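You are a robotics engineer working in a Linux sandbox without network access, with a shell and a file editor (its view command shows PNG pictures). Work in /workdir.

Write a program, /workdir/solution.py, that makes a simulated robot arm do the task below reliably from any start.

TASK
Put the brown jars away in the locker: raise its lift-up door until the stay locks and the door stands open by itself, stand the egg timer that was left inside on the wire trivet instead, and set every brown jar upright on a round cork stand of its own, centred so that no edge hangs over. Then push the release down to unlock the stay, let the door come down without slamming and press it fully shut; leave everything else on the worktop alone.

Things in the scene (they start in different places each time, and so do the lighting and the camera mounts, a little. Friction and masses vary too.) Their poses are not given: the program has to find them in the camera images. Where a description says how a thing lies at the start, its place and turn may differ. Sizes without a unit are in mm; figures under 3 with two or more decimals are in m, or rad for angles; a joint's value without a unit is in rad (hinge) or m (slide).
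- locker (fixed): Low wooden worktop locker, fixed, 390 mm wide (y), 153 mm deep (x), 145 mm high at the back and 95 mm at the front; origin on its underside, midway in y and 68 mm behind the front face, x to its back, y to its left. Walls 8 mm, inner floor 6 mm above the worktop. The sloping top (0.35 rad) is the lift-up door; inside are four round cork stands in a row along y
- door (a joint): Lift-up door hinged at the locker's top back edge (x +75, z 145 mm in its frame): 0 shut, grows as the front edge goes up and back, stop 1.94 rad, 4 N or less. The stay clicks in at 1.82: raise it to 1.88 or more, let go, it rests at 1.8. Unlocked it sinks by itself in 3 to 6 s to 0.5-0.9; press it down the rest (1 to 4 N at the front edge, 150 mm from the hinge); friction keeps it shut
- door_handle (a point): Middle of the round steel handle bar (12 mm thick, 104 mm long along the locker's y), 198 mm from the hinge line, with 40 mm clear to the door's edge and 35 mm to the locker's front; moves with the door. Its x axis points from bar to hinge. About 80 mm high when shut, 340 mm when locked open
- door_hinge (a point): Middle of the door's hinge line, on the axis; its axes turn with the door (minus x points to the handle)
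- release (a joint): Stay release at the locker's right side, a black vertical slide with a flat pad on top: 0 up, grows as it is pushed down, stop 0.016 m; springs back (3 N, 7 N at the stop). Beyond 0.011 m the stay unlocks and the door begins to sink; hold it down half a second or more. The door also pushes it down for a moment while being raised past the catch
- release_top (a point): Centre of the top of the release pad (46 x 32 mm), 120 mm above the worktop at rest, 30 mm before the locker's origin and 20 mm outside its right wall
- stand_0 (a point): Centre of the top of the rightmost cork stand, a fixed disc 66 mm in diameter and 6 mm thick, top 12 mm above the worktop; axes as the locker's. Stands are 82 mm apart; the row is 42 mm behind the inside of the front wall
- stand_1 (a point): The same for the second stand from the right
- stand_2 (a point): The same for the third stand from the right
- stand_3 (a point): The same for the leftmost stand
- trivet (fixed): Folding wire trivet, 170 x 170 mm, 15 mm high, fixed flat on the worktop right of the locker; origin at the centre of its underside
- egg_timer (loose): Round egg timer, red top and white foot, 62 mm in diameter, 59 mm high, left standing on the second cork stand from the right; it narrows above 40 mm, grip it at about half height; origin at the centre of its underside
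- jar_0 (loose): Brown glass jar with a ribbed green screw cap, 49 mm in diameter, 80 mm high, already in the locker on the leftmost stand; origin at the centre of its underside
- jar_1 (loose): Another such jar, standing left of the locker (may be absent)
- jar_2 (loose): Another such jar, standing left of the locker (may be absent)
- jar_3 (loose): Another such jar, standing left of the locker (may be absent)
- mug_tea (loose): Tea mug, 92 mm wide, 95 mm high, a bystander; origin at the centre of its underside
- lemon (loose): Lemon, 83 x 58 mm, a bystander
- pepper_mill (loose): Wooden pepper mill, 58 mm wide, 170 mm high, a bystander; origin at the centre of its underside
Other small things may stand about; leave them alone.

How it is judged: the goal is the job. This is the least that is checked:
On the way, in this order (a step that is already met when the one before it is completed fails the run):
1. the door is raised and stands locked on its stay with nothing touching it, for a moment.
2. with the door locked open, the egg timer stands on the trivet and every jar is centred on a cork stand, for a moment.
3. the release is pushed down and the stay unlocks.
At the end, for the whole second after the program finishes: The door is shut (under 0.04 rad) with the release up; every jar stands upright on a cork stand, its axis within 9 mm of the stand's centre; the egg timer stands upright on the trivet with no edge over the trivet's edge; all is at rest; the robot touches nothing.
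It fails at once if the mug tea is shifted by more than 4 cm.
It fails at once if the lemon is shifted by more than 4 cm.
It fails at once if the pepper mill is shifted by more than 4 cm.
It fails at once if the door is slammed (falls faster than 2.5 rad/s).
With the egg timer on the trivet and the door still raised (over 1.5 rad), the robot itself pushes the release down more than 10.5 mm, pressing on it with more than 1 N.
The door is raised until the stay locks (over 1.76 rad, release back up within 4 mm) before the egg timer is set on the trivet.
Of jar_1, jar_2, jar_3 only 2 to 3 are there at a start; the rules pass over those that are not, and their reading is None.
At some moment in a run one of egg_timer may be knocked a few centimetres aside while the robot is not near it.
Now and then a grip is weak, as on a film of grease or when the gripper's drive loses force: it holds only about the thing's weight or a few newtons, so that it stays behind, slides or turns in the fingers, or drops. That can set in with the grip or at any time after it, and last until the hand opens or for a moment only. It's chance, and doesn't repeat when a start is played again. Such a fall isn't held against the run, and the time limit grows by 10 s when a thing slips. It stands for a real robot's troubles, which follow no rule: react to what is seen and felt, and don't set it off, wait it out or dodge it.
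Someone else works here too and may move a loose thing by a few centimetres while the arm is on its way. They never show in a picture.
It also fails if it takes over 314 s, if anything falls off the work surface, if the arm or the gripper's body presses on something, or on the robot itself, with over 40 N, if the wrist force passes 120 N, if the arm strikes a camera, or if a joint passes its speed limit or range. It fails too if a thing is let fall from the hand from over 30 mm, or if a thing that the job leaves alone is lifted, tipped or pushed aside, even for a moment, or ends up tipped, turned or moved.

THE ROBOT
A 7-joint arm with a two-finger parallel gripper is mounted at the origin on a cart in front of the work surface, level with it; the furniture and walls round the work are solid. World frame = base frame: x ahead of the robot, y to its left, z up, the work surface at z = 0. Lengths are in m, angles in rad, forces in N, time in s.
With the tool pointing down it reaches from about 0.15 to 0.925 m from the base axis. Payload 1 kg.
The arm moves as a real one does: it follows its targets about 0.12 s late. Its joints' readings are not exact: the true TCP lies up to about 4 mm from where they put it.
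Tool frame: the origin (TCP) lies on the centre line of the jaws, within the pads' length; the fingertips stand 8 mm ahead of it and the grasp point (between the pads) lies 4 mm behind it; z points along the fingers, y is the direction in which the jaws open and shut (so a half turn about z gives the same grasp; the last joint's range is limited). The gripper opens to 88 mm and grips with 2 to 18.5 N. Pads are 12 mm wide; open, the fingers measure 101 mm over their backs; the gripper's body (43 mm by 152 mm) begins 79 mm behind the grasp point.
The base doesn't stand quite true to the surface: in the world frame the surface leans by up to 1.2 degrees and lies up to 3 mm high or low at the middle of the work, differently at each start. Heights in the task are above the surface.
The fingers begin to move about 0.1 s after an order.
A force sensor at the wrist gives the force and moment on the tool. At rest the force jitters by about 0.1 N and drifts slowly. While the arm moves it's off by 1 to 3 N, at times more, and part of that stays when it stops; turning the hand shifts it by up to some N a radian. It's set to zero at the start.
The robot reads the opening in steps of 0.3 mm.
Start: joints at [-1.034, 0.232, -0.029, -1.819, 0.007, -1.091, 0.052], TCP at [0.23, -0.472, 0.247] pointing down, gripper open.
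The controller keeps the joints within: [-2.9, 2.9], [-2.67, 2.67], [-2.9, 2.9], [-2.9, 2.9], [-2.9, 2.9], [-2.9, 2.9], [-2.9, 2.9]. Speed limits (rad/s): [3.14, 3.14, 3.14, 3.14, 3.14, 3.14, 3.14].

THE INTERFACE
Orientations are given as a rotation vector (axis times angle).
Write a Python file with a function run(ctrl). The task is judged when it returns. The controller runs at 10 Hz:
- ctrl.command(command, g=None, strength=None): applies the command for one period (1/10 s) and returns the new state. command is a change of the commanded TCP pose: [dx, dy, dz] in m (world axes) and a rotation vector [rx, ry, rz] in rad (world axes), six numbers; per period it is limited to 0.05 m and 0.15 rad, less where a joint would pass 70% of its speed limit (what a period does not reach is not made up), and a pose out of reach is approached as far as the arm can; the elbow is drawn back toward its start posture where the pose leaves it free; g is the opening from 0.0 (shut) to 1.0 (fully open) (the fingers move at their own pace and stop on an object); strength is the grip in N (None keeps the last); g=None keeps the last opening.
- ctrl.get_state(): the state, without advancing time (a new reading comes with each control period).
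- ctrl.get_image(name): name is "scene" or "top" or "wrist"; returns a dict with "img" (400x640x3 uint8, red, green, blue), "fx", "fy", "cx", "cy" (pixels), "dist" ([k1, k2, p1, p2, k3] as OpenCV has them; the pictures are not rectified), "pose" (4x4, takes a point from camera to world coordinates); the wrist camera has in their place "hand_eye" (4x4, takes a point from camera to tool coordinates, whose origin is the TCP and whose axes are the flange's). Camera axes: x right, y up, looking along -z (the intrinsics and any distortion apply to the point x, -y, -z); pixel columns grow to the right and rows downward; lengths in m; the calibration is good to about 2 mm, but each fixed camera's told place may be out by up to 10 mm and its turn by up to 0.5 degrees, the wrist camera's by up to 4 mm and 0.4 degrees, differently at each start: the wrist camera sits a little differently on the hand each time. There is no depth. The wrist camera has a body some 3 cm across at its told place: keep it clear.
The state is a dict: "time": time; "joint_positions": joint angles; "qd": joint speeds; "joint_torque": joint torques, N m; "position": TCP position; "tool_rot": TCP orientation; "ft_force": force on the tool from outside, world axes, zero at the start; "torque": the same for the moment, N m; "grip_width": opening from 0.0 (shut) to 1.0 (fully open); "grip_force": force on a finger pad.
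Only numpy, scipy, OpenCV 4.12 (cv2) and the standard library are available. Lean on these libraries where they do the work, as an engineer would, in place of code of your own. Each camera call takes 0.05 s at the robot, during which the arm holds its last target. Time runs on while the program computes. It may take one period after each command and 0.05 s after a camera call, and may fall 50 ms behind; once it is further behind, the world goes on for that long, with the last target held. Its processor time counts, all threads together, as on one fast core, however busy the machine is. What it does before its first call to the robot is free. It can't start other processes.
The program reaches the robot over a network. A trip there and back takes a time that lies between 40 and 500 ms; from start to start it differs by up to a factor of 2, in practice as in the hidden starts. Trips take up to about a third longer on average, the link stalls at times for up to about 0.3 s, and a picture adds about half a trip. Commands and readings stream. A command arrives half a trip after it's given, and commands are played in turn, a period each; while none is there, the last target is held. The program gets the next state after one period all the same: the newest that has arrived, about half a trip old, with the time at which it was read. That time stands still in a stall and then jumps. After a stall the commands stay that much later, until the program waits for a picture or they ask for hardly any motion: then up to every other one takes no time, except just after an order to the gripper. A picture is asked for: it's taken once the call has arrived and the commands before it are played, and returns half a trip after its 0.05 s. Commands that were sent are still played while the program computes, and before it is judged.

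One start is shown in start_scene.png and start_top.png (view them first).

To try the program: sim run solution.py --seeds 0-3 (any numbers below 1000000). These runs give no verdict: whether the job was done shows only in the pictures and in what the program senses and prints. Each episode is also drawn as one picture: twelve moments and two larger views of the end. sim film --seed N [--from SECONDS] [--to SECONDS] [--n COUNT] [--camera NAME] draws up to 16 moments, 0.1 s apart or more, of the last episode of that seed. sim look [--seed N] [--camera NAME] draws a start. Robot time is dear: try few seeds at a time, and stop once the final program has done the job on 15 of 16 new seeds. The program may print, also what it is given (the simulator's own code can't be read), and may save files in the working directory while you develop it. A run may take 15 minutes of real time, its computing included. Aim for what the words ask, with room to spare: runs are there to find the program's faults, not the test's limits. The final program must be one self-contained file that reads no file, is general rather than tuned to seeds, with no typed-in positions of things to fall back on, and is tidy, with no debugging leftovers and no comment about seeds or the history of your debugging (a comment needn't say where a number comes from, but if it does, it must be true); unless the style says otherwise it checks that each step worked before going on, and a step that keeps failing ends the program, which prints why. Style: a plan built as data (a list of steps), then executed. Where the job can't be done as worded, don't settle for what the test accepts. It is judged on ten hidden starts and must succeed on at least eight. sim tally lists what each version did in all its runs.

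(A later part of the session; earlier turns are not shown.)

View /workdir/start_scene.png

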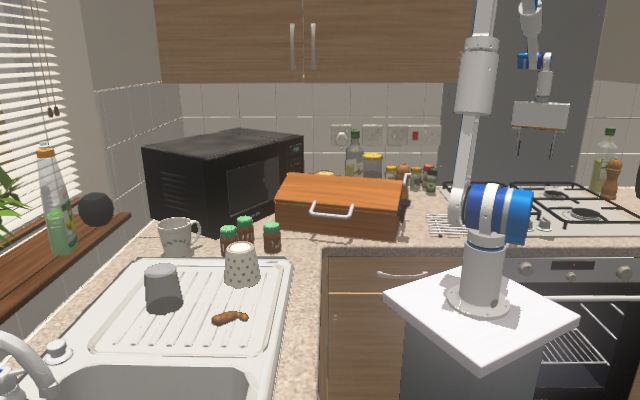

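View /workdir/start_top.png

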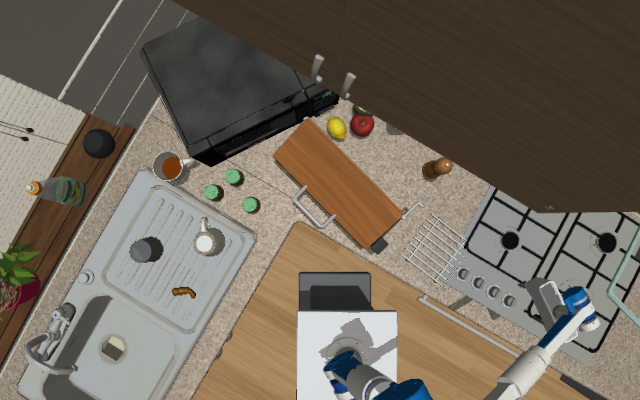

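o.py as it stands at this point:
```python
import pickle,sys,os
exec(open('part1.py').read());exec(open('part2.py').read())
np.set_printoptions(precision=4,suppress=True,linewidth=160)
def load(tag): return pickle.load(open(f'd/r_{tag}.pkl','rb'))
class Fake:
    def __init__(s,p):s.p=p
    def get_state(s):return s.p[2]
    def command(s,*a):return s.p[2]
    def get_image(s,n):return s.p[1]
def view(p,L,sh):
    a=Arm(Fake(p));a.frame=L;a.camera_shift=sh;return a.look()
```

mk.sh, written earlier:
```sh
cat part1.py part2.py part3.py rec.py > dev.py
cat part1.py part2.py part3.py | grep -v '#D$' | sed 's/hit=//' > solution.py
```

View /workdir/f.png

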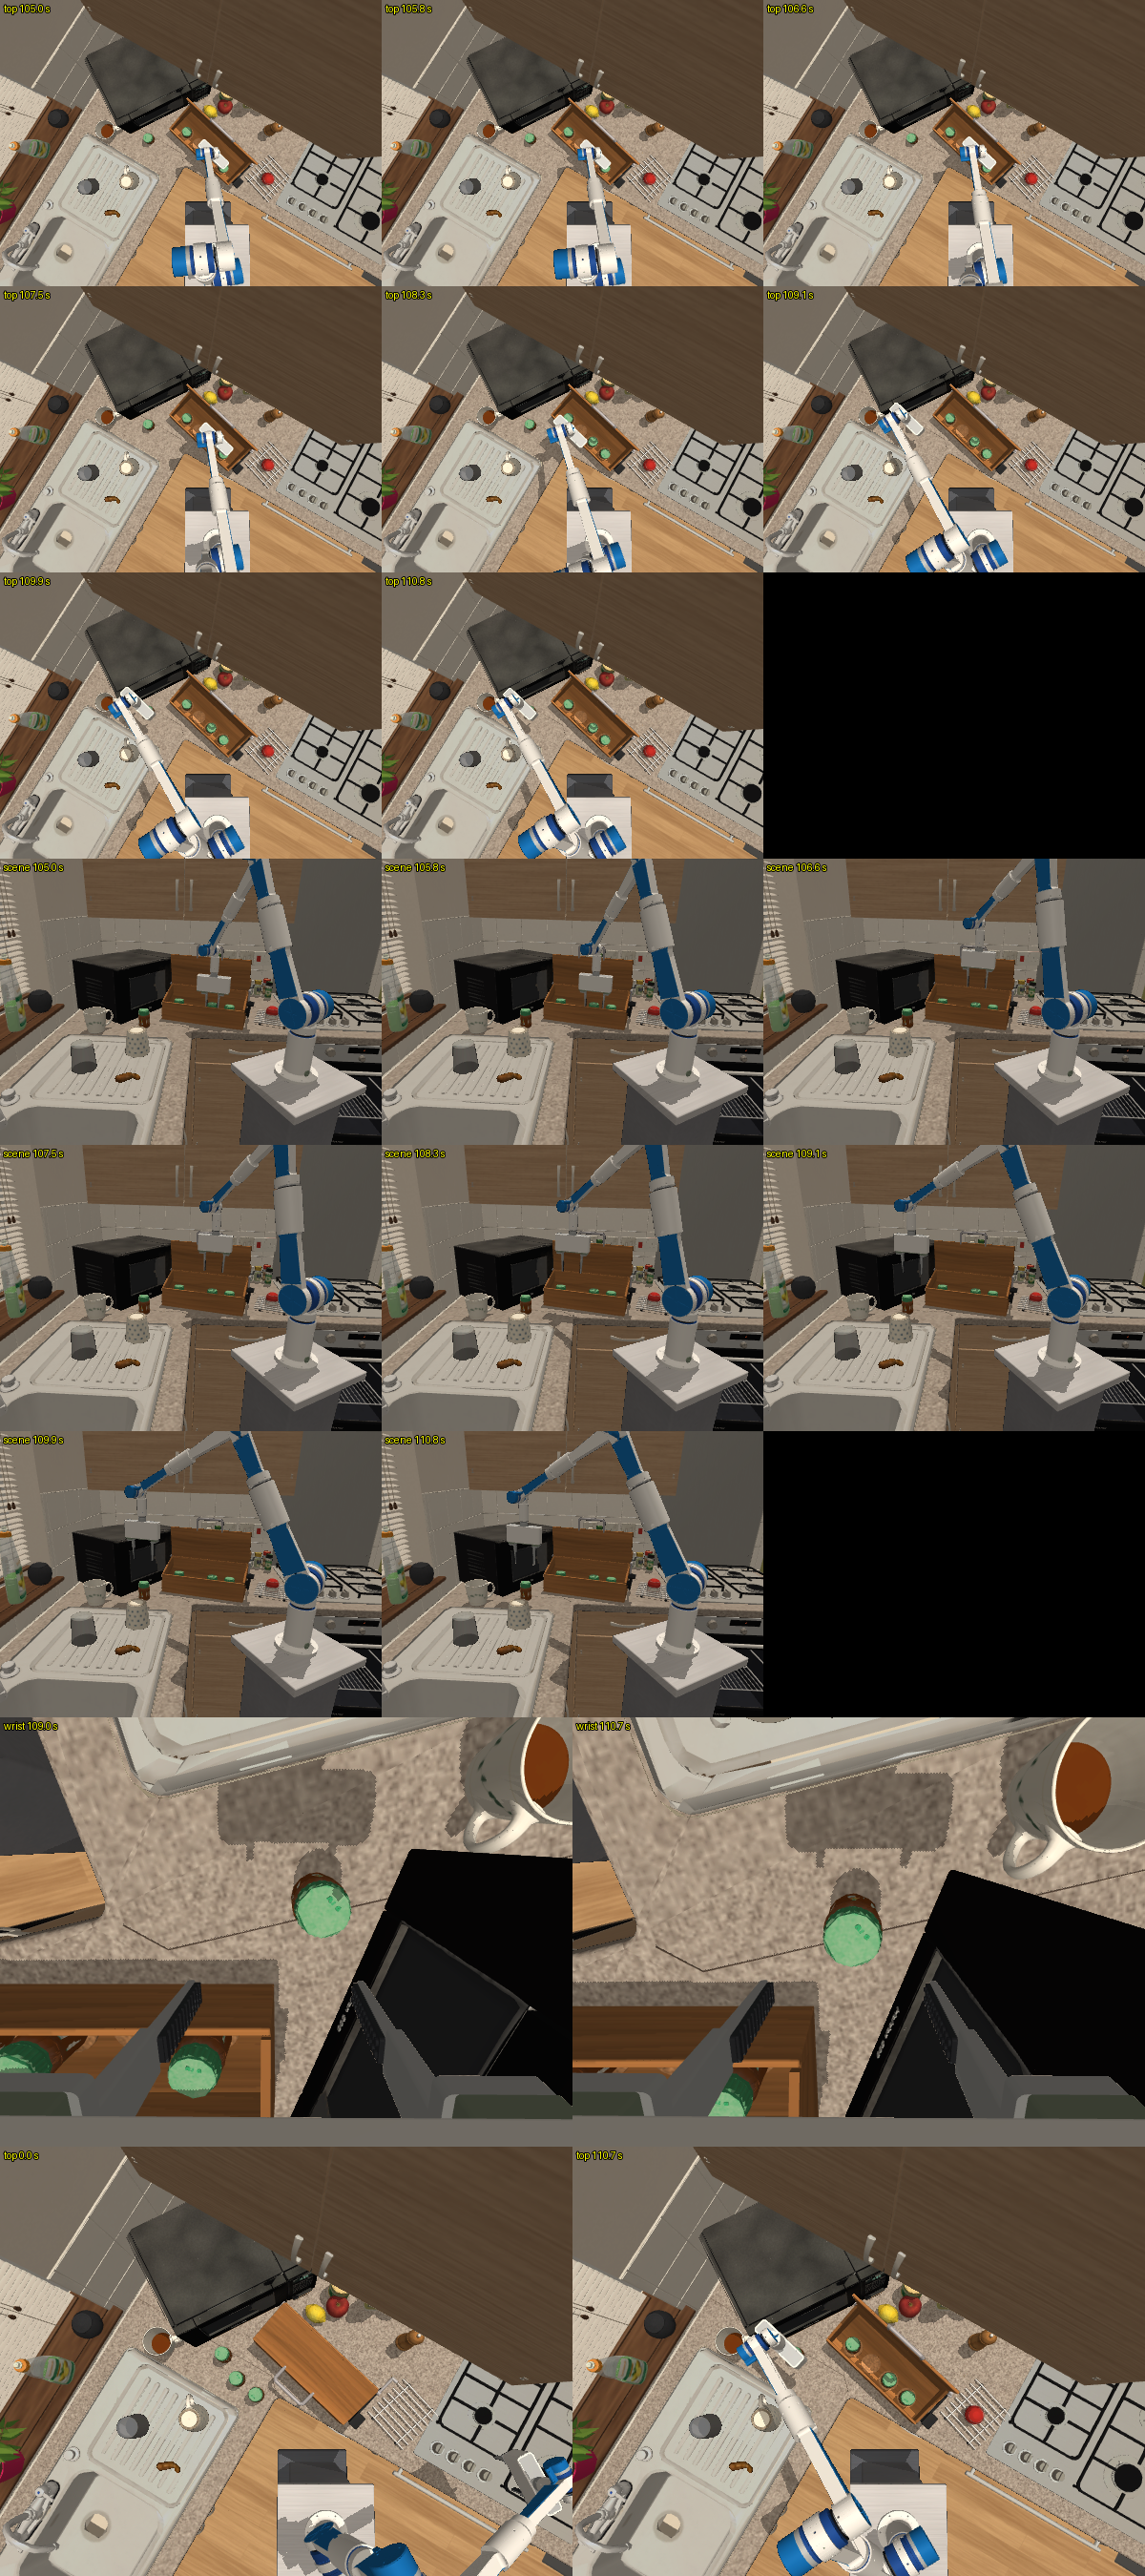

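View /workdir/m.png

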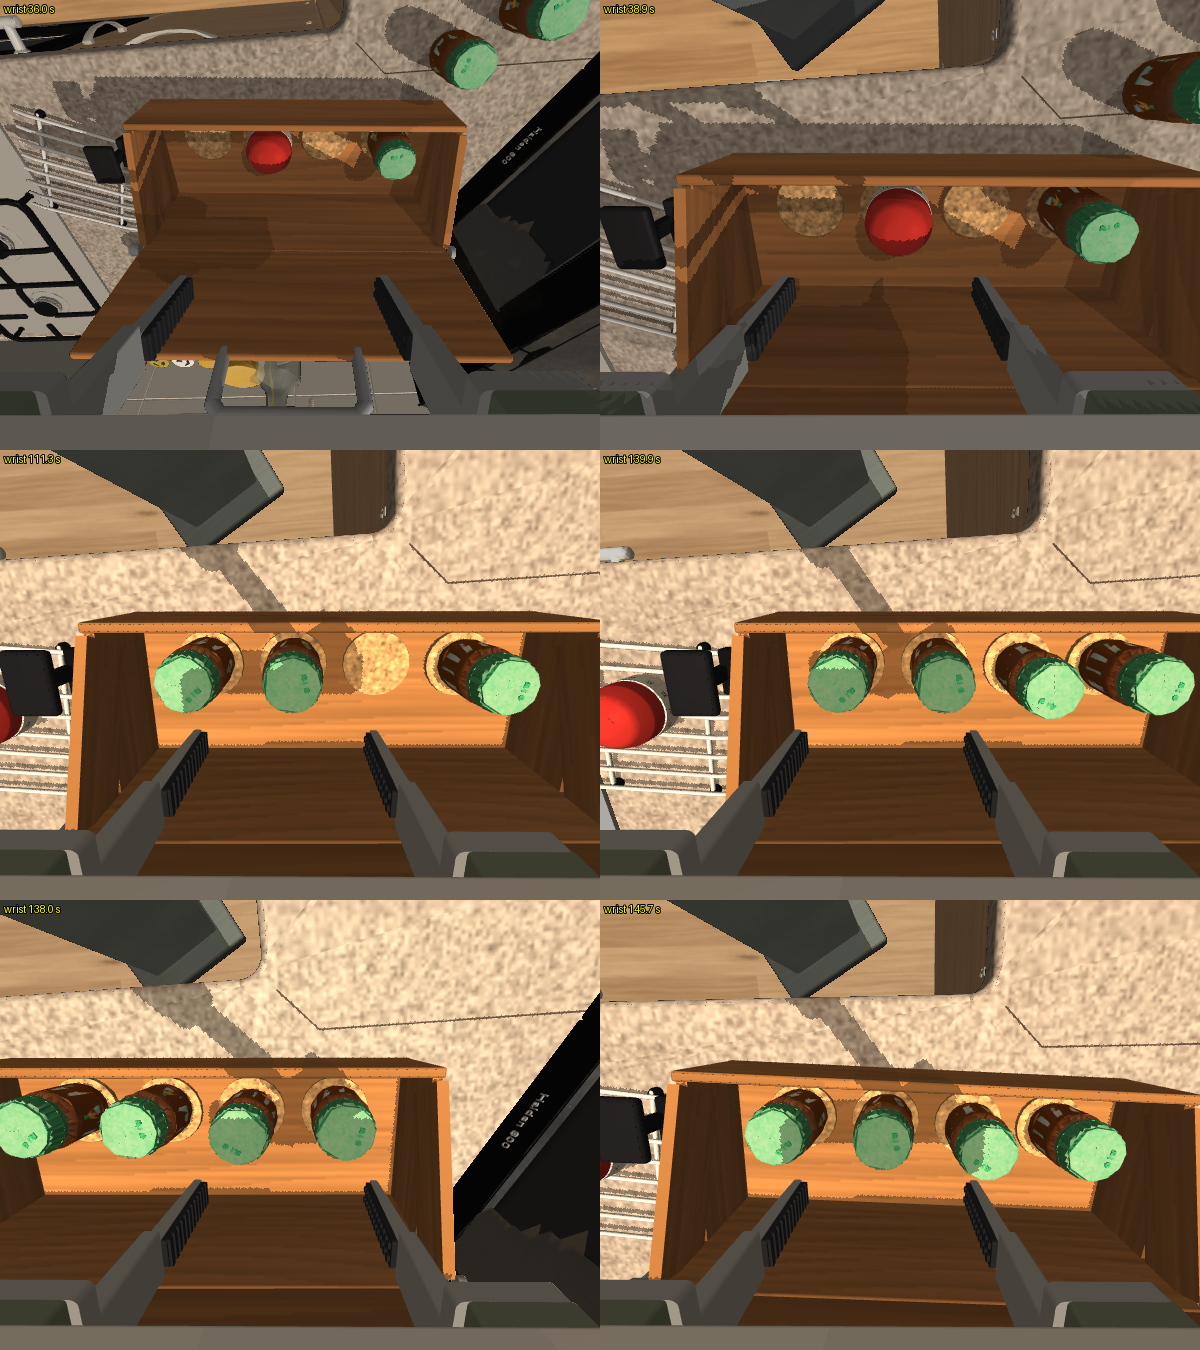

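```bash
cd /workdir; mkdir -p tops; for s in 300 301 302 $(seq 400 436); do f=$(sim look --seed $s --camera top | grep -o '/workdir.*'); mv $f tops/$s.png; done; for i in $(seq 5 16); do cp pics/look_$i.png tops/$((i-4)).png; done
cat > x5.py <<'E'

def make_plan(job,_mp=make_plan):
    def looks():
        job.look_at_stands()
        for p in([-.018,-.041,.19],[-.018,.123,.12],[-.17,.18,.19]):
            job.travel(np.r_[p,FRONT,0,0]);job.observe()
    return _mp(job)[:3]+[Step('x',looks)]
E
cat part1.py part2.py part3.py x5.py rec.py > dev.py; sim run dev.py --seeds 301-302
```

```text
seed 301: ran (48.68 s, 0.4 s of it while the program computed)
  peaks (forces smoothed over 0.04 s; joint_speed as a share of its limit): {'wrist_N': 8.96, 'joint_speed': 0.69}; upsets: ['jar_1 was moved 23 mm at 43.7 s']
  printed:
      3.0 s  done: measure the trivet
       shift [0.0021 0.0018 0.0019] L [ 0.5296  0.0315 -0.0034] [-0.006   0.0164 -0.6083] trivet [ 0.0395 -0.309   0.015 ]
     13.3 s  done: measure the locker
       give [0.0022 0.0007 0.0002] 10.67114639720353 [ 1.1178  6.2576 -0.4661]
       door 1.8300000000000014 1.8200000000000016
     36.8 s  done: raise the door until it locks
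       obs 39.0 [('j', [-127.5, 188.0, 40.3]), ('j', [-21.3, 124.7, 51.7]), ('e', [-15.0, -35.5, 41.1])]
       lying? [-0.0168 -0.0263  0.0427] -0.7745359429439429 0.3566621803499327
       obs 40.9 []
       lying? [-0.023  -0.0343  0.04  ] 0.25622173637743595 0.0
       obs 42.1 []
       obs 44.6 [('j', [-128.5, 187.8, 40.4]), ('j', [-21.7, 124.1, 51.4])]
       obs 47.3 [('j', [-167.3, 275.0, 40.2]), ('j', [-128.2, 186.2, 39.8])]
     47.3 s  done: x
    tag 504963
seed 302: ran (48.9 s, 0.61 s of it while the program computed)
  peaks (forces smoothed over 0.04 s; joint_speed as a share of its limit): {'wrist_N': 10.57, 'joint_speed': 0.69}; upsets: ['jar_1 was moved 35 mm at 12.0 s']
  printed:
      3.2 s  done: measure the trivet
       shift [0.0043 0.001  0.0022] L [ 0.5299  0.0409 -0.0004] [ 0.0115 -0.0192 -0.6035] trivet [ 0.0275 -0.327   0.015 ]
     13.5 s  done: measure the locker
       give [0.0027 0.0024 0.0001] 10.453834372398031 [-0.4424  6.0527 -1.774 ]
       door 1.8200000000000016 1.8200000000000016
     37.0 s  done: raise the door until it locks
       lying? [-0.028   0.1287  0.0381] 0.08812336726554278 0.5638195777351248
       lying? [-0.0469  0.1166  0.0354] 0.44663797054263255 0.21903428971308608
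       obs 39.2 [('jL0.09', [-28.0, 128.7, 38.1]), ('e', [-26.9, -36.4, 41.2])]
       lying? [-0.025  -0.0353  0.0422] 0.08314275407310288 0.6388888888888888
       lying? [-0.0708 -0.0383  0.0432] -1.262029442475468 0.02964254577157803
       obs 41.1 [('eL0.08', [-25.0, -35.3, 42.2])]
       lying? [-0.0252 -0.0358  0.0419] -0.3809375990487429 0.5598335067637877
       lying? [-0.0686 -0.0232  0.0431] 1.0322230200705458 0.019230769230769232
       obs 42.7 [('eL-0.38', [-25.2, -35.8, 41.9])]
       obs 45.0 [('j', [-20.3, 123.8, 51.2])]
       obs 47.6 [('j', [-192.3, 191.1, 39.7]), ('j', [-165.4, 118.6, 40.0]), ('j', [-158.9, 308.4, 40.4])]
     47.6 s  done: x
    tag 219161
seed 301 drawn, picture: /workdir/pics/film_30_301.png
seed 302 drawn, picture: /workdir/pics/film_30_302.png
2 run
```

```bash
cd /workdir; cat > t11.py <<'E'
from o import *
out=[]
for tag,i in(('504963',8),('504963',9),('219161',7),('219161',8),('219161',9)):
    log,pics,dbg=load(tag);v=view(pics[i],dbg['L'],dbg['sh']);r=np.s_[130:270,100:520]
    m=np.dstack([v.coloured('brown')*255,v.coloured('green')*255,v.coloured('red')*255]).astype('u1')
    out.append(cv2.resize(np.hstack([v.img[r][...,::-1],m[r]]),None,fx=2.25,fy=2.25))
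    if i==9:print(tag,[(tuple(v.img[y,312].tolist()),int(v.hue[y,312]),int(v.sat[y,312])) for y in range(160,240,6)])
    if i==7:print([tuple(v.img[y,365].tolist()) for y in range(160,240,6)])
cv2.imwrite('m.png',np.vstack(out))
import glob
D=pickle.load(open(glob.glob('d/s0*')[0],'rb'))
for f in sorted(glob.glob('tops/*')):
    c=dict(D['top']);c['img']=cv2.imread(f)[...,::-1].copy();v=View(c,c['pose']);F=rough_locker(v);v.in_frame(F)
    g=v.silhouette(box((-.22,-.12),(.08,.25),[0]));w=v.silhouette(box((-.15,.15),(.25,.5),[0]))
    print(f[5:-4],'door',np.median(v.val[v.silhouette(door_shape(0))]),'gran',np.median(v.val[g]),'dark',np.percentile(v.val[w],[2,10,25,50]),len(find_dark_walls(v))//11)
E
python t11.py
```

View /workdir/m.png

```text
504963 [((192, 143, 111), 12, 108), ((166, 129, 114), 8, 81), ((161, 93, 75), 6, 134), ((189, 97, 79), 5, 148), ((224, 103, 87), 4, 156), ((226, 101, 85), 4, 159), ((234, 104, 88), 3, 159), ((236, 103, 87), 3, 161), ((237, 103, 87), 3, 162), ((182, 85, 68), 4, 158), ((177, 84, 67), 5, 159), ((157, 90, 69), 7, 143), ((156, 98, 70), 10, 140), ((167, 107, 75), 10, 139)]
[(245, 230, 165), (101, 74, 53), (108, 76, 56), (114, 131, 99), (137, 169, 127), (138, 169, 126), (139, 171, 127), (145, 171, 130), (142, 169, 127), (144, 170, 128), (137, 168, 125), (142, 169, 127), (230, 162, 107), (237, 170, 112)]
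219161 [((136, 68, 55), 5, 148), ((147, 68, 57), 4, 157), ((176, 73, 61), 3, 167), ((182, 74, 63), 3, 168), ((185, 74, 63), 3, 169), ((188, 73, 61), 3, 171), ((184, 72, 60), 3, 172), ((178, 70, 58), 3, 172), ((170, 68, 55), 3, 173), ((144, 61, 48), 4, 169), ((219, 149, 98), 13, 140), ((233, 164, 108), 14, 136), ((229, 161, 105), 13, 139), ((235, 168, 110), 14, 136)]
1 door 137.0 gran 145.0 dark [ 4. 15. 47. 57.] 236
10 door 151.0 gran 151.0 dark [25. 34. 53. 60.] 211
11 door 146.0 gran 141.0 dark [ 6. 16. 46. 59.] 303
12 door 146.0 gran 165.0 dark [ 6. 16. 49. 55.] 251
2 door 166.0 gran 147.0 dark [ 6. 14. 48. 58.] 303
3 door 127.0 gran 155.0 dark [ 8. 19. 50. 56.] 253
300 door 142.0 gran 149.0 dark [38. 46. 57. 61.] 69
301 door 141.0 gran 126.0 dark [ 4. 13. 39. 54.] 255
302 door 174.0 gran 184.0 dark [ 3. 11. 38. 50.] 431
4 door 179.0 gran 184.0 dark [ 6. 18. 49. 55.] 355
400 door 146.0 gran 138.0 dark [ 9. 24. 52. 59.] 226
401 door 130.0 gran 144.0 dark [30. 36. 50. 57.] 134
402 door 136.0 gran 129.0 dark [19. 24. 45. 50.] 234
403 door 146.0 gran 158.0 dark [23. 30. 41. 45.] 311
404 door 125.0 gran 140.0 dark [ 4. 16. 47. 53.] 216
405 door 130.0 gran 153.0 dark [ 4. 13. 39. 54.] 253
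406 door 148.0 gran 151.0 dark [ 5. 12. 39. 48.] 295
407 door 140.0 gran 162.0 dark [ 6. 17. 40. 59.] 289
408 door 132.0 gran 138.0 dark [24. 30. 49. 55.] 238
409 door 125.0 gran 133.0 dark [ 4. 13. 33. 50.] 266
410 door 138.0 gran 166.0 dark [ 4.   13.   41.25 52.  ] 249
411 door 165.0 gran 156.0 dark [ 7. 17. 45. 52.] 307
412 door 157.0 gran 155.0 dark [ 6. 15. 45. 51.] 309
413 door 149.0 gran 163.0 dark [ 5. 13. 45. 55.] 309
414 door 187.0 gran 185.0 dark [30. 35. 47. 52.] 554
415 door 146.0 gran 158.0 dark [10. 25. 52. 59.] 249
416 door 145.0 gran 161.0 dark [ 5. 13. 46. 54.] 282
417 door 171.0 gran 131.0 dark [21. 27. 48. 57.] 264
418 door 166.0 gran 166.0 dark [ 6. 16. 49. 56.] 310
419 door 140.0 gran 145.0 dark [23. 29. 44. 50.] 236
420 door 150.0 gran 156.0 dark [ 6. 14. 44. 51.] 294
421 door 162.0 gran 166.0 dark [ 4. 11. 33. 47.] 428
422 door 119.0 gran 140.0 dark [ 5. 12. 38. 47.] 279
423 door 153.0 gran 172.0 dark [28. 35. 48. 53.] 245
424 door 150.0 gran 144.0 dark [ 6. 16. 45. 52.] 299
425 door 126.0 gran 148.0 dark [29. 34. 55. 63.] 148
426 door 122.0 gran 145.0 dark [23. 28. 40. 45.] 237
427 door 131.0 gran 125.0 dark [ 4. 16. 39. 45.] 255
428 door 138.0 gran 149.0 dark [ 7. 19. 51. 59.] 253
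429 door 140.0 gran 159.0 dark [21. 27. 41. 53.] 247
430 door 151.0 gran 149.0 dark [17. 28. 49. 55.] 220
431 door 142.0 gran 149.0 dark [ 5. 15. 43. 59.] 263
432 door 163.0 gran 167.0 dark [33. 40. 52. 58.] 206
433 door 153.0 gran 154.0 dark [ 5. 17. 45. 56.] 259
434 door 136.0 gran 138.0 dark [24. 37. 48. 52.] 148
435 door 148.0 gran 154.0 dark [ 3. 11. 41. 49.] 240
436 door 133.0 gran 164.0 dark [28.44 34.   46.   55.  ] 178
5 door 155.0 gran 184.0 dark [ 3. 13. 45. 54.] 254
6 door 146.0 gran 150.0 dark [24. 29. 41. 46.] 261
7 door 125.0 gran 147.0 dark [ 5. 13. 41. 47.] 272
8 door 169.0 gran 192.0 dark [ 4. 13. 48. 56.] 268
9 door 147.0 gran 168.0 dark [ 4. 14. 44. 53.] 265
```

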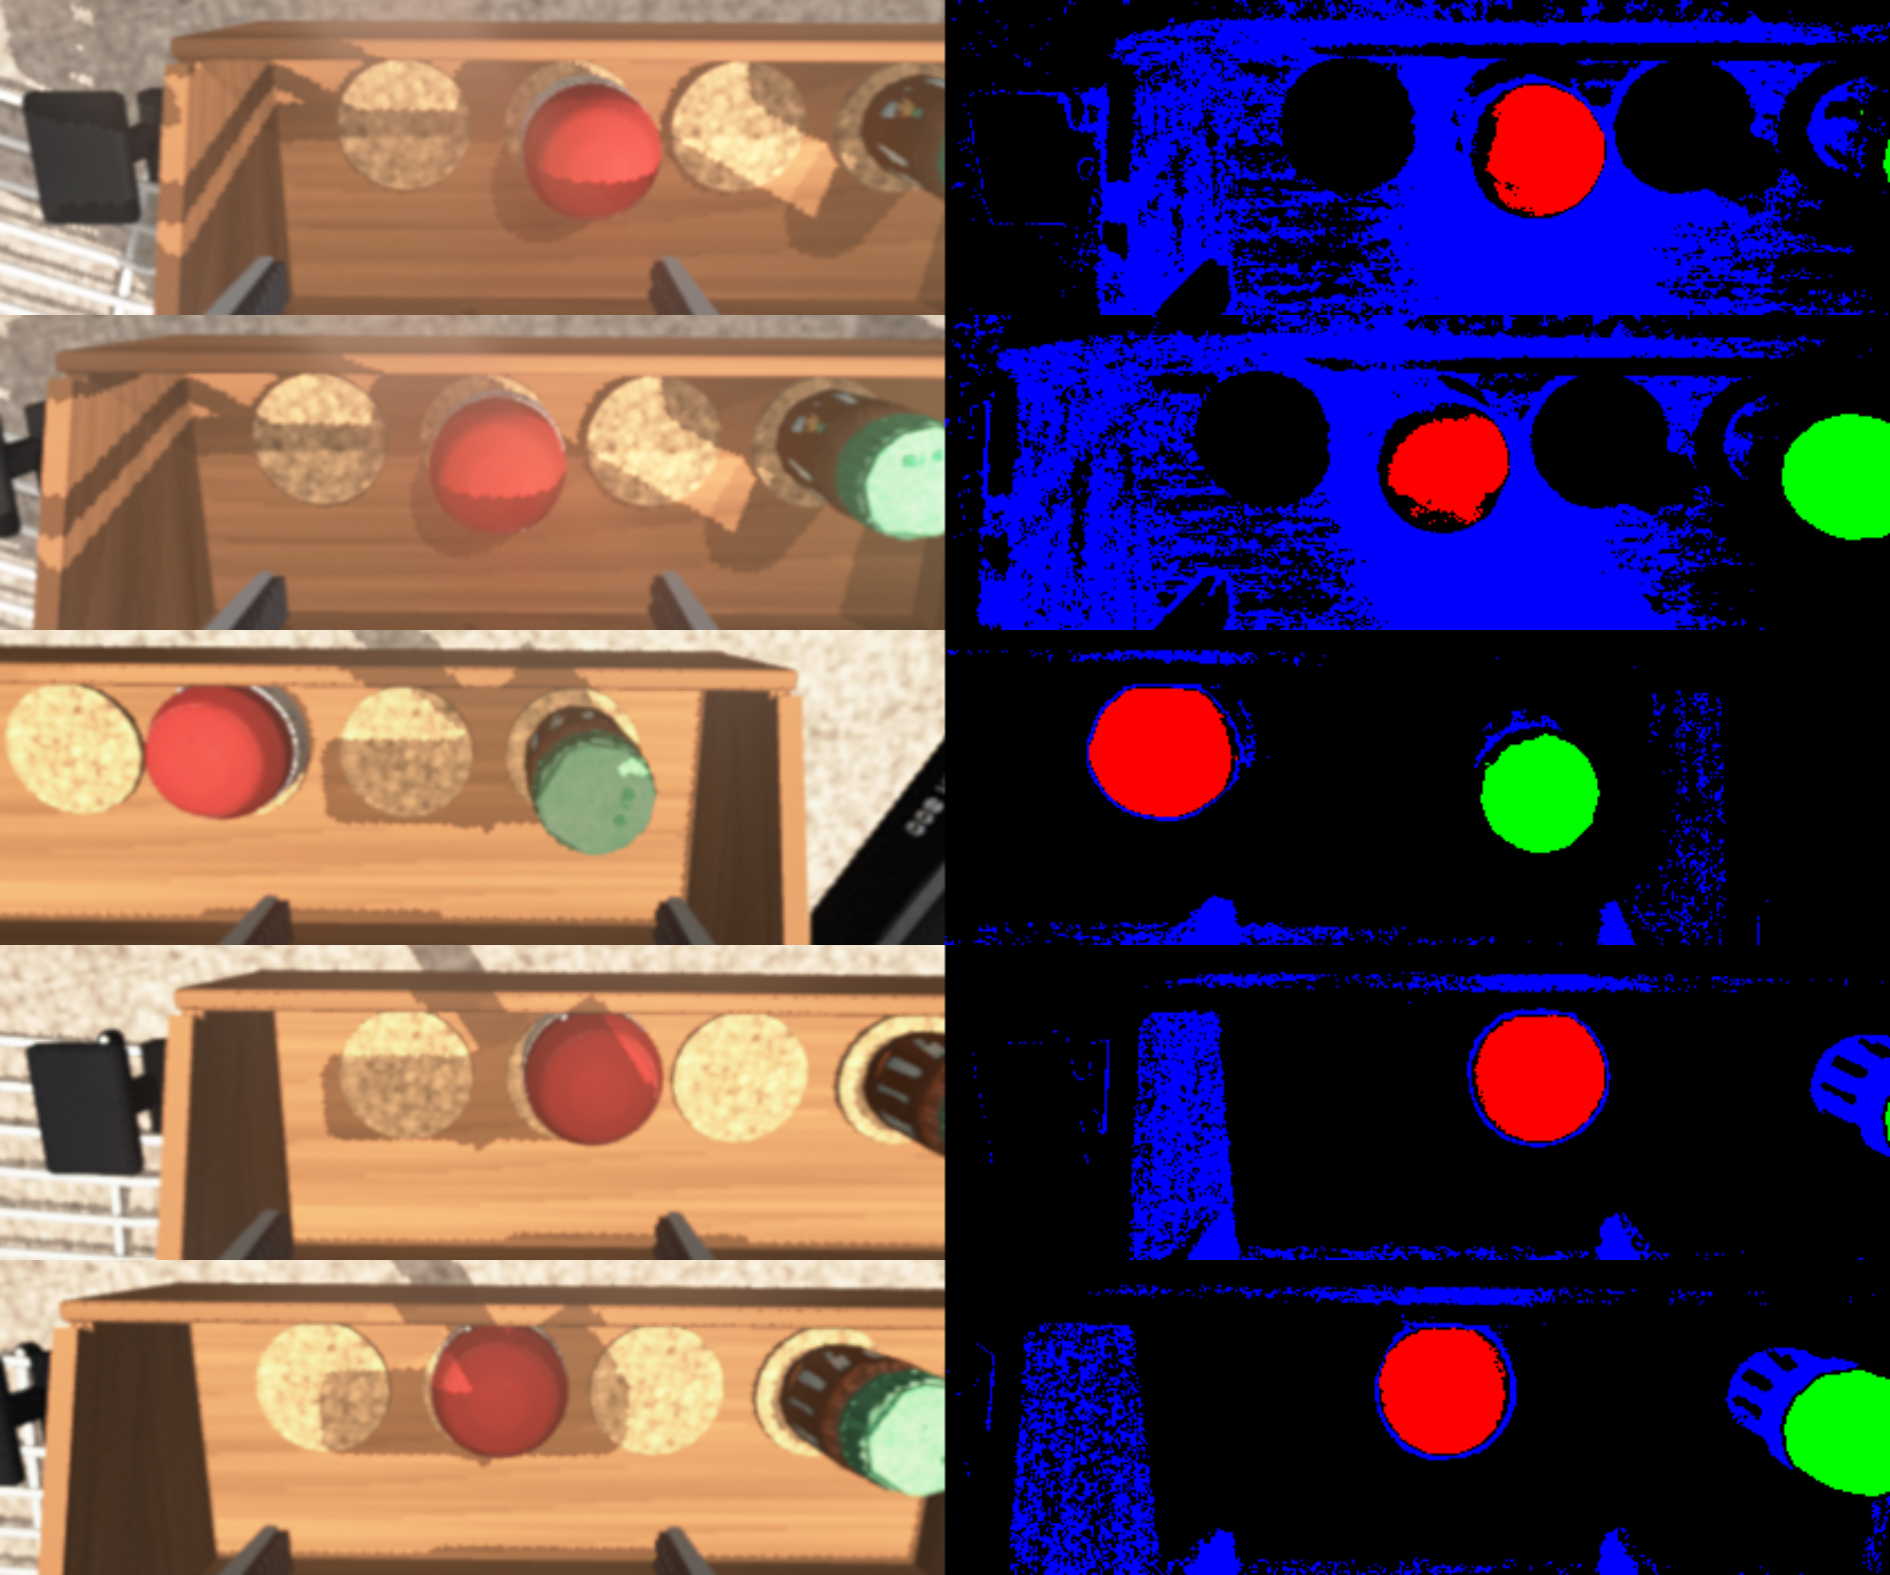

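```bash
cd /workdir && cat part1.py
```

```bash
cd /workdir && cat part3.py
```

```bash
cd /workdir && cat part2.py; cat o.py t6.py t10.py t11.py show.py ver.py mk.sh rec.py; sim tally
```

```text
"""Put the brown jars away in the locker.

The top camera gives a first estimate of the scene; the wrist camera, calibrated on the
fingertips, measures each thing again just before it is handled. Unless a name says otherwise,
points are in the locker's frame (x to its back, y to its left, z up from the worktop) and a
tool pose is the vector (x, y, z, yaw, lean, roll): see `attitude`.
"""
from collections import namedtuple
from functools import partial
from itertools import product

import cv2
import numpy as np
from scipy.optimize import least_squares
from scipy.spatial.transform import Rotation as Rot

# ------------------------------------------------------------------ sizes and shapes (m, rad)

HINGE = np.array([0.075, 0.0, 0.145])
DOOR_SLOPE, DOOR_LENGTH, DOOR_THICKNESS = 0.35, 0.150, 0.009
HANDLE_RADIUS, HANDLE_SLOPE = 0.198, 0.335
RELEASE_TOP = np.array([-0.030, -0.215, 0.120])
STANDS = np.array([[-0.018, y, 0.012] for y in (-0.123, -0.041, 0.041, 0.123)])
STAND_RADIUS, FLOOR_HEIGHT = 0.033, 0.006
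FRONT_WALL, BACK_WALL, SIDE_WALL = -0.060, 0.077, 0.187     # their inner faces
TRIVET_HALF, TRIVET_HEIGHT = 0.085, 0.015
MAX_OPENING, FINGER_THICKNESS, FINGERTIP = 0.088, 0.0065, 0.008

FRONT, LEFT, RIGHT = np.pi, np.pi / 2, -np.pi / 2    # yaws: the side the wrist camera is on


def box(xs, ys, zs):
    return np.array(list(product(xs, ys, zs)), float)


def lathe(*profile):
    """Points of a body of revolution about z, from (radius, height) pairs."""
    a = np.linspace(0, 2 * np.pi, 32, endpoint=False)
    return np.concatenate([np.c_[r * np.cos(a), r * np.sin(a), np.full(a.size, z)]
                           for r, z in profile])


def on_door(angle, reach, above=0.0, y=0.0):
    """The point `reach` from the hinge and `above` the door's underside."""
    a = angle - DOOR_SLOPE
    return HINGE + [-reach * np.cos(a) + above * np.sin(a), y,
                    reach * np.sin(a) + above * np.cos(a)]


def handle_at(angle):
    return on_door(angle + DOOR_SLOPE - HANDLE_SLOPE, HANDLE_RADIUS)


def door_shape(angle):
    return np.array([on_door(angle, *c)
                     for c in box((-0.005, 0.149), (0, DOOR_THICKNESS), (-0.196, 0.196))])


def finger_shapes(opening, length):
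    ys = np.array([0.0008, FINGER_THICKNESS]) + opening / 2
    return [box((-0.006, 0.006), side * ys, (FINGERTIP - length, FINGERTIP)) for side in (1, -1)]


BODY_SHAPE = np.array([[x, y, z] for y in (-0.195, 0.195)
                       for x, z in ((-0.068, 0), (-0.068, 0.092), (0.068, 0.142), (0.068, 0))])
FRONT_WALL_SHAPE = box((-0.068, FRONT_WALL), (-0.195, 0.195), (0, 0.095))

# A kind of loose thing is known by its top, of shape `top`, and by the colour of its lower part.
Kind = namedtuple("Kind", "name radius height grip_height opening colour lower_colour top")
JAR = Kind("jar", 0.0245, 0.080, 0.052, 0.076, "green", "brown",
           lathe((0.021, 0.0805), (0.0225, 0.0765), (0.0242, 0.063)))
TIMER = Kind("egg timer", 0.031, 0.059, 0.026, 0.086, "red", "white",
             lathe((0.030, 0.025), *[(0.030 * np.cos(a), 0.035 + 0.025 * np.sin(a))
                                     for a in np.linspace(0, 1.45, 7)]))
# `axis` points from a thing's underside to its top; `doubt` is the error a slanting view adds.
Thing = namedtuple("Thing", "kind centre axis doubt", defaults=[0.02])
UP = np.array([0.0, 0.0, 1.0])

# ------------------------------------------------------------------------------------ geometry

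DOWN = Rot.from_euler("x", np.pi)


def attitude(yaw, lean=0.0, roll=0.0):
    """Tool pointing down with the camera towards `yaw`; `lean` tips the wrist to the camera's
    side, `roll` tips it along the jaws."""
    return Rot.from_euler("ZYX", [yaw, lean, roll]) * DOWN


def transform(rot, pos):
    T = np.eye(4)
    T[:3, :3], T[:3, 3] = rot.as_matrix(), pos
    return T


def apply(T, points):
    return np.asarray(points, float) @ T[:3, :3].T + T[:3, 3]


def wrap(angle):
    return (angle + np.pi) % (2 * np.pi) - np.pi


def apart(a, b):
    return np.linalg.norm(a[:2] - b[:2])


def in_locker(point):
    return FRONT_WALL < point[0] < BACK_WALL and abs(point[1]) < SIDE_WALL


def raised(pose, height):
    return pose + np.r_[0, 0, height, 0, 0, 0]


def at_height(pose, z):
    return raised(pose, z - pose[2])


def drawn_back(pose, distance):
    """The pose moved back along the fingers."""
    return pose - np.r_[attitude(*pose[3:]).apply([0, 0, distance]), 0, 0, 0]


def is_lying(thing):
    return thing.axis[2] < 0.8


def heading(thing):
    return np.arctan2(thing.axis[1], thing.axis[0])


def placed(thing, points):
    """The points, given about the centre of the thing's underside, where the thing is."""
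    turn = Rot.align_vectors([thing.axis], [UP])[0]
    return turn.apply(points - UP * thing.kind.height / 2) + thing.centre


def solid(kind):
    return lathe(*[(kind.radius, z) for z in np.linspace(0, kind.height, 7)],
                 (kind.radius / 2, kind.height))


def lower_part(kind):
    return lathe((kind.radius, 0), (kind.radius, kind.top[:, 2].min()))


def hull_gap(model, pixels):
    """Signed distance of the pixels from the convex hull of `model`, negative inside."""
    hull = model[cv2.convexHull(model.astype(np.float32), returnPoints=False)[:, 0]]
    edge = np.roll(hull, -1, 0) - hull
    normal = np.c_[edge[:, 1], -edge[:, 0]] / (np.linalg.norm(edge, axis=1)[:, None] + 1e-12)
    return (pixels @ normal.T - (hull * normal).sum(1)).max(1)


def robust_fit(gaps, start, spread, scales=(8.0, 2.5, 0.8)):
    """Minimise the pixel `gaps` under a Cauchy loss, with a prior of width `spread` round
    `start`. Returns the parameters and the share of the gaps below 1.5 pixels."""
    start, spread = np.asarray(start, float), np.asarray(spread, float)
    u = np.zeros(start.size)
    for scale in scales:
        def cost(u):
            g = gaps(start + u * spread) / scale
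            return np.r_[np.sign(g) * np.sqrt(np.log1p(g * g)), u / scale]
        u = least_squares(cost, u, max_nfev=12, ftol=1e-3, xtol=1e-3).x
    found = start + u * spread
    return found, np.mean(np.abs(gaps(found)) < 1.5)


class Failure(Exception):
    """An action could not be carried through; the message says why."""

# -------------------------------------------------------------------------------------- vision


def blobs(mask, min_area):
    count, labels, stats, _ = cv2.connectedComponentsWithStats(mask.astype(np.uint8))
    return [labels == i for i in range(1, count) if stats[i, cv2.CC_STAT_AREA] >= min_area]


def disc(radius):
    return cv2.getStructuringElement(cv2.MORPH_ELLIPSE, (2 * radius + 1,) * 2)


def opened(mask, radius):
    return cv2.morphologyEx(mask.astype(np.uint8), cv2.MORPH_OPEN, disc(radius)) > 0


class View:
    """An undistorted picture and where it was taken from."""

    def __init__(self, shot, world_pose):
        self.K = np.array([[shot["fx"], 0, shot["cx"]], [0, shot["fy"], shot["cy"]], [0, 0, 1]])
        maps = cv2.initUndistortRectifyMap(self.K, np.asarray(shot["dist"], float), None, self.K,
                                           shot["img"].shape[1::-1], cv2.CV_32FC1)
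        self.img = cv2.remap(shot["img"], *maps, cv2.INTER_LINEAR, borderMode=cv2.BORDER_REPLICATE)
        smooth = cv2.GaussianBlur(self.img, (3, 3), 0.7)
        self.r, self.g, self.b = cv2.split(smooth.astype(np.float32))
        self.hue, self.sat, self.val = cv2.split(cv2.cvtColor(smooth, cv2.COLOR_RGB2HSV))
        self.world_pose = self.pose = world_pose
        self.hidden = np.zeros(self.hue.shape, bool)

    def in_frame(self, frame):
        """From now on take and give points in `frame`."""
        self.pose = np.linalg.inv(frame) @ self.world_pose
        return self

    def project(self, points):
        c = (np.reshape(points, (-1, 3)) - self.pose[:3, 3]) @ self.pose[:3, :3] * [1, -1, -1]
        return c[:, :2] / np.maximum(c[:, 2:], 0.01) * self.K.diagonal()[:2] + self.K[:2, 2]

    def at_height(self, pixels, z):
        n = (np.reshape(pixels, (-1, 2)) - self.K[:2, 2]) / self.K.diagonal()[:2]
        rays = np.c_[n[:, 0], -n[:, 1], -np.ones(len(n))] @ self.pose[:3, :3].T
        return self.pose[:3, 3] + rays * (z - self.pose[2, 3]) / np.minimum(rays[:, 2:], -1e-3)

    def shows(self, points):
        """The share of the points that lie in the picture and clear of the hand."""
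        px = np.round(self.project(points)).astype(int)
        px = px[(px > 5).all(1) & (px < np.array(self.hidden.shape[::-1]) - 6).all(1)]
        return np.sum(~self.hidden[px[:, 1], px[:, 0]]) / len(points)

    def silhouette(self, points, grow=0):
        mask = np.zeros(self.hue.shape, np.uint8)
        cv2.fillConvexPoly(mask, cv2.convexHull(np.round(self.project(points)).astype(np.int32)), 1)
        return (cv2.dilate(mask, disc(grow)) if grow >= 0 else cv2.erode(mask, disc(-grow))) > 0

    def hiding(self, point):
        """The pixels in which a thing at `point` may be covered."""
        if in_locker(point) and self.pose[0, 3] < FRONT_WALL:
            return self.hidden | self.silhouette(FRONT_WALL_SHAPE, 5)
        return self.hidden

    def outline(self, mask, hidden, step=2):
        """Sub-pixel points on the mask's outer edge, but for the hidden ones."""
        contours = cv2.findContours(mask.astype(np.uint8), cv2.RETR_EXTERNAL,
                                    cv2.CHAIN_APPROX_NONE)[0]
        px = np.concatenate([np.zeros((0, 1, 2), int), *contours])[::step, 0]
        hidden = cv2.dilate(hidden.astype(np.uint8), disc(2)) > 0
        px = px[(px > 5).all(1) & (px < np.array(mask.shape[::-1]) - 6).all(1)
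                & ~hidden[px[:, 1], px[:, 0]]]
        if not len(px):
            return np.zeros((0, 2))
        soft = cv2.GaussianBlur(mask.astype(np.float32), (0, 0), 2)
        normal = -np.stack([cv2.Sobel(soft, -1, *d)[px[:, 1], px[:, 0]]
                            for d in ((1, 0), (0, 1))], 1)
        normal /= np.linalg.norm(normal, axis=1, keepdims=True) + 1e-9
        t = np.linspace(-2, 3, 11)
        across = (px[:, None] + t[:, None] * normal[:, None]).astype(np.float32)
        colour = cv2.remap(self.img, across, None, cv2.INTER_LINEAR).astype(float)
        colour -= colour[:, -1:]
        inside = (colour * colour[:, :1]).sum(2) / ((colour[:, :1] ** 2).sum(2) + 1e-6)
        return px + normal * (t[0] + np.trapezoid(inside.clip(0, 1), t))[:, None]

    def coloured(self, colour):
        r, g, b = self.r, self.g, self.b
        if colour == "green":
            return g - np.maximum(r, b) > np.maximum(11, 5 + 0.04 * g)
        if colour == "red":
            return ((self.hue < 5) | (self.hue > 172)) & (self.sat > 90) & (self.val > 45)
        if colour == "brown":       # redder than the locker's wood, in light or shade
            return (r - b > 12) & (g - b < 0.39 * (r - b + 3)) & (g - b > 0.2 * (r - b))
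        return (self.sat < 22) & (self.val > 70)

    def wood(self, sample):
        """Pixels coloured like the wood that fills most of the mask `sample`."""
        sample = sample & (self.sat > 80) & (self.hue > 5) & (self.hue < 18)
        if sample.sum() < 200:
            raise Failure("the locker is not in view")
        hue, sat = np.median(self.hue[sample]), np.median(self.sat[sample])
        return opened((np.abs(self.hue - hue) <= 2) & (self.sat > 0.72 * sat), 1)


def pixels_of(mask):
    return np.argwhere(mask)[:, ::-1]


def share(mask, region):
    """The share of the region that the mask covers."""
    return np.count_nonzero(mask & region) / max(np.count_nonzero(region), 1)


def rough_locker(top):
    """The locker's frame in the world, from the door's rectangle in the top view."""
    found = []
    for level in range(120, 180, 10):
        for blob in blobs(opened((top.sat > level) & (top.hue > 8) & (top.hue < 18), 2), 3000):
            centre, size, degrees = cv2.minAreaRect(
                top.at_height(pixels_of(blob), 0.13)[:, :2].astype(np.float32))
            misfit = abs(max(size) - 0.392) + abs(min(size) - 0.145)
            found.append((misfit, centre, np.radians(degrees) + np.pi / 2 * (size[0] > size[1])))
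    if not found or min(found)[0] > 0.05:
        raise Failure("no locker in the top view")
    _, centre, yaw = min(found)
    if np.dot([np.cos(yaw), np.sin(yaw)], centre) < 0:      # its front faces the robot
        yaw = wrap(yaw + np.pi)
    return transform(Rot.from_euler("z", yaw), [*centre, 0])


def fit_locker(views, frame):
    """Refine the locker's frame on its outline, door shut."""
    shape = np.r_[BODY_SHAPE, door_shape(0)]
    outlines = []
    for view in views:
        view.in_frame(frame)
        wood = view.wood(view.silhouette(shape, -15)) & view.silhouette(shape, 40)
        px = view.outline(wood, view.hidden, 5)
        outlines.append(px[np.abs(hull_gap(view.project(shape), px)) < 30])
    if min(map(len, outlines)) < 40:
        raise Failure("too little of the locker's outline is in view")

    def shift(x):
        return transform(Rot.from_rotvec(x[3:]), x[:3])

    def gaps(x):
        moved = apply(shift(x), shape)
        return np.concatenate([hull_gap(v.project(moved), px) for v, px in zip(views, outlines)])

    x, agreed = robust_fit(gaps, np.zeros(6), [0.02, 0.02, 0.005, 0.008, 0.008, 0.05])
    if agreed < 0.45:
        raise Failure("the locker's outline does not fit")
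    return frame @ shift(x)


def fit_camera_shift(view, tool, opening):
    """How far the wrist camera sits from its told place, from the fingertips' outline
    against the door."""
    view.in_frame(tool)
    fingers = finger_shapes(opening, 0.04)
    near = np.any([view.silhouette(f, 22) for f in fingers], 0)
    warmth = (view.r - view.b) / (view.val + 60.0)
    grey = opened(near & (warmth < 0.58 * np.percentile(warmth[near], 80)), 2)
    px = view.outline(grey, np.zeros_like(grey), 1)
    px = px[px[:, 1] < view.project(np.concatenate(fingers))[:, 1].min() + 32]
    if len(px) < 60:
        raise Failure("the fingertips are not in view")
    shift, agreed = robust_fit(
        lambda x: np.min([hull_gap(view.project(f - x), px) for f in fingers], 0),
        np.zeros(3), [0.004] * 3)
    if agreed < 0.5 or np.abs(shift).max() > 0.009:
        raise Failure("the fingertips' outline does not fit")
    return shift


def fit_door_angle(view):
    sweep = np.concatenate([BODY_SHAPE] + [door_shape(a) for a in (0, 0.7, 1.3, 1.95)])
    wood = view.wood(view.silhouette(BODY_SHAPE, -10)) & view.silhouette(sweep, 10)
    px = view.outline(wood, view.hidden, 3)
    body = hull_gap(view.project(BODY_SHAPE), px)
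    angles = np.r_[np.arange(-0.08, 0.12, 0.004), np.arange(0.12, 1.96, 0.01)]
    gaps = [np.minimum(body, hull_gap(view.project(door_shape(a)), px)) for a in angles]
    return angles[np.argmax(np.exp(-(np.array(gaps) / 2.5) ** 2).sum(1))]


def find_trivet(view, centre, half):
    """The trivet's centre within `half` of `centre`, by matching its pattern of bright wires."""
    cell, z = 0.0015, TRIVET_HEIGHT - 0.002
    axis = np.arange(-half - 0.11, half + 0.11, cell)
    grid = box(centre[0] + axis, centre[1] + axis, [z])
    flat = cv2.remap(view.img, view.project(grid).reshape(axis.size, axis.size, 2)
                     .astype(np.float32), None, cv2.INTER_LINEAR, borderMode=cv2.BORDER_REPLICATE)
    log = np.log(flat.astype(np.float32) + 20)
    ridges = cv2.morphologyEx(cv2.GaussianBlur(3 * log[..., 2] - 2 * log[..., 0], (0, 0), 0.8),
                              cv2.MORPH_TOPHAT, disc(4)).clip(0, 0.4)
    n = 72
    u, v = np.mgrid[-n:n + 1, -n:n + 1] * cell
    best = (0, None)
    for yaw in np.radians(np.arange(-90, 90, 2.0)):
        a, b = np.abs([u * np.cos(yaw) + v * np.sin(yaw), v * np.cos(yaw) - u * np.sin(yaw)])
        wires = np.exp(-((a % 0.0228 - 0.0114) / 0.0025) ** 2)
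        bars = np.exp(-((b - 0.054) / 0.0025) ** 2)
        pattern = (np.maximum(wires, bars) * (np.maximum(a, b) < 0.085)).astype(np.float32)
        _, score, _, (col, row) = cv2.minMaxLoc(
            cv2.matchTemplate(ridges, pattern, cv2.TM_CCOEFF_NORMED))
        best = max(best, (score, (row, col)), key=lambda m: m[0])
    if best[0] < 0.3:
        raise Failure("no trivet in view")
    return np.r_[centre[:2] + axis[np.array(best[1]) + n], TRIVET_HEIGHT]


def find_dark_walls(top):
    """Points on the tall black appliance left of the locker, from its foot in the top view."""
    dark = opened(top.val < 0.27 * np.median(top.val[top.silhouette(door_shape(0))]), 2)
    feet = top.at_height(pixels_of(cv2.dilate(dark.astype(np.uint8), disc(2))), 0.01)
    feet = feet[(feet[:, 1] > 0.2) & (np.linalg.norm(feet, axis=1) < 0.6)]
    cells = np.unique(np.round(feet[:, :2] / 0.012), axis=0) * 0.012
    return np.concatenate([np.c_[cells, np.full(len(cells), z)] for z in np.arange(0, 0.31, 0.03)])


def find_things(view, kind, ground, region):
    """The things of this kind within `region`; `ground(point)` is the height they rest on."""
    things = []
    for blob in blobs(opened(view.coloured(kind.colour) & ~view.hidden, 2), 60):
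        for _ in range(3):      # tops may touch in the picture
            depth = cv2.distanceTransform(blob.astype(np.uint8), cv2.DIST_L2, 3)
            core = pixels_of(depth >= 0.9 * depth.max())
            pixel = core[len(core) // 2]
            top = view.at_height(pixel, kind.top[:, 2].mean())[0]
            scale = view.K[0, 0] / np.linalg.norm(top - view.pose[:3, 3])
            if depth.max() < 0.005 * scale or not region(top):
                break
            thing = fit_thing(view, kind, blob, pixel, ground)
            if thing is None:
                break
            if view.shows(placed(thing, kind.top)) > 0.8:
                things.append(thing)
            blob = blob & ~view.silhouette(placed(thing, kind.top), 4)
    return things


def fit_thing(view, kind, blob, pixel, ground):
    """The standing or lying thing whose coloured top fills the blob round `pixel`, or None."""
    def top_at(height):
        return view.at_height(pixel, height + ground(view.at_height(pixel, height)[0]))[0]

    middle = kind.top[:, 2].min() / 2 + kind.top[:, 2].max() / 2
    hidden = view.hiding(top_at(middle))
    px = view.outline(blob, hidden)
    if len(px) < 12:
        return None
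    base, _ = robust_fit(lambda x: hull_gap(view.project(kind.top + x), px),
                         top_at(middle) - UP * middle, [0.02, 0.02, 0.0004], (4.0, 1.5))
    thing = Thing(kind, base + UP * kind.height / 2, UP)
    filled = share(blob, view.silhouette(kind.top + base, -1) & ~hidden)
    if filled < 0.93 and view.shows(kind.top + base) > 0.8:
        lying = fit_lying(view, kind, blob, top_at(kind.radius), middle - kind.height / 2)
        thing = lying or (thing if filled > 0.85 else None)
    elif filled < 0.85:
        thing = None
    slant = apart(base, view.pose[:3, 3]) - 0.06
    return thing and thing._replace(doubt=0.025 * max(slant, 0.01))


def fit_lying(view, kind, blob, top, offset):
    """The lying thing whose top, `offset` from its centre, is near the point `top`, fitted to
    the outlines of the top and of the whole; None if no such thing fills the picture there."""
    hidden = view.hiding(top)
    lower = view.coloured(kind.lower_colour) & view.silhouette(top + lathe((kind.height, 0)), 6)
    joined = cv2.morphologyEx((opened(lower, 1) | blob).astype(np.uint8), cv2.MORPH_CLOSE, disc(4))
    whole = max(blobs(joined, 1), key=lambda b: (b & blob).sum())
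    top_px, whole_px = view.outline(blob, hidden), view.outline(whole, hidden, 3)
    shapes = kind.top, np.r_[lower_part(kind), kind.top]

    def build(x):
        axis = np.array([np.cos(x[3]), np.sin(x[3]), 0])
        return Thing(kind, x[:3] - offset * axis, axis)

    def gaps(x):
        return np.concatenate([hull_gap(view.project(placed(build(x), shape)), px)
                               for shape, px in zip(shapes, (top_px, whole_px))])

    def match(thing):
        above, every = (view.silhouette(placed(thing, shape)) & ~hidden for shape in shapes)
        return min(share(above, blob), share(whole, above), share(whole, every & ~above))

    start = max((np.r_[top, turn] for turn in np.radians(np.arange(0, 360, 15))),
                key=lambda x: match(build(x)))
    thing = build(robust_fit(gaps, start, [0.01, 0.01, 0.001, 0.3], (4.0, 1.5))[0])
    print('   lying?',thing.centre,heading(thing),match(thing))#D
    return thing if match(thing) > 0.5 else None


def is_gone(view, thing):
    """Whether the view shows the place of the thing's top, and little of its colour there."""
    top = placed(thing, thing.kind.top)
    colour = view.coloured(thing.kind.colour)
    return view.shows(top) > 0.98 and share(colour, view.silhouette(top)) < 0.35


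def fit_held(view, thing):
    """Where a held thing is, given where it should be; unchanged if the picture is unclear."""
    expected = placed(thing, thing.kind.top)
    mask = opened(view.coloured(thing.kind.colour) & view.silhouette(expected, 60), 2)
    inside = view.silhouette(expected)
    blob = max(blobs(mask, 1), key=lambda b: b[inside].sum(), default=mask)
    px = view.outline(blob, view.hiding(thing.centre))
    if len(px) < 20:
        return thing
    shift, agreed = robust_fit(lambda x: hull_gap(view.project(expected + x), px),
                               np.zeros(3), [0.005] * 3, (10.0, 3.0))
    print('   agreed',round(agreed,2))#D
    return thing._replace(centre=thing.centre + shift) if agreed > 0.4 else thing

# ----------------------------------------------------------------------------------- clearance


def sheet(corner, u, v):
    """Points some 8 mm apart on the parallelogram spanned by u and v."""
    a, b = (np.linspace(0, 1, int(np.linalg.norm(w) / 0.008) + 2) for w in (u, v))
    return (np.asarray(corner) + a[:, None, None] * u + b[:, None] * v).reshape(-1, 3)


def locker_points(angle):
    """Points on the walls, the release, the door and its handle."""
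    rims = [sheet([x, -0.195, z], [0, 0.39, 0], [0, 0, -z])
            for x, z in ((-0.068, 0.095), (FRONT_WALL, 0.095), (BACK_WALL, 0.145))]
    sides = [sheet([-0.068, y, 0.095], [0.143, 0, 0.05], [0, 0, -0.095])
             for y in (-0.195, -SIDE_WALL, SIDE_WALL, 0.195)]
    pad = sheet(RELEASE_TOP - [0.023, 0.016, 0], [0.046, 0, 0], [0, 0.032, 0])
    door = sheet(on_door(angle, 0, y=-0.22), on_door(angle, DOOR_LENGTH) - HINGE, [0, 0.42, 0])
    handle = sheet(on_door(angle, 0.15, -0.004, -0.066),
                   on_door(angle, 0.055) - HINGE, [0, 0.132, 0])
    return np.concatenate(rims + sides + [pad, door, handle])


def clearance(pose, opening, obstacles):
    """The least distance between the obstacle points and the hand, taken as boxes."""
    boxes = np.array([[0, 0, -0.036, 0.008, opening / 2 + FINGER_THICKNESS, 0.044],   # jaws
                      [0, 0, -0.122, 0.022, 0.076, 0.040],            # body
                      [0.060, 0.006, -0.141, 0.028, 0.018, 0.018],    # camera
                      [0, 0, -0.195, 0.032, 0.032, 0.035],            # flange
                      [0, 0, -0.280, 0.052, 0.052, 0.050]])           # wrist
    points = (obstacles - pose[:3]) @ attitude(*pose[3:]).as_matrix()
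    excess = np.abs(points[:, None] - boxes[:, :3]) - boxes[:, 3:]
    return np.sqrt((excess.clip(0) ** 2).sum(2).min())
```

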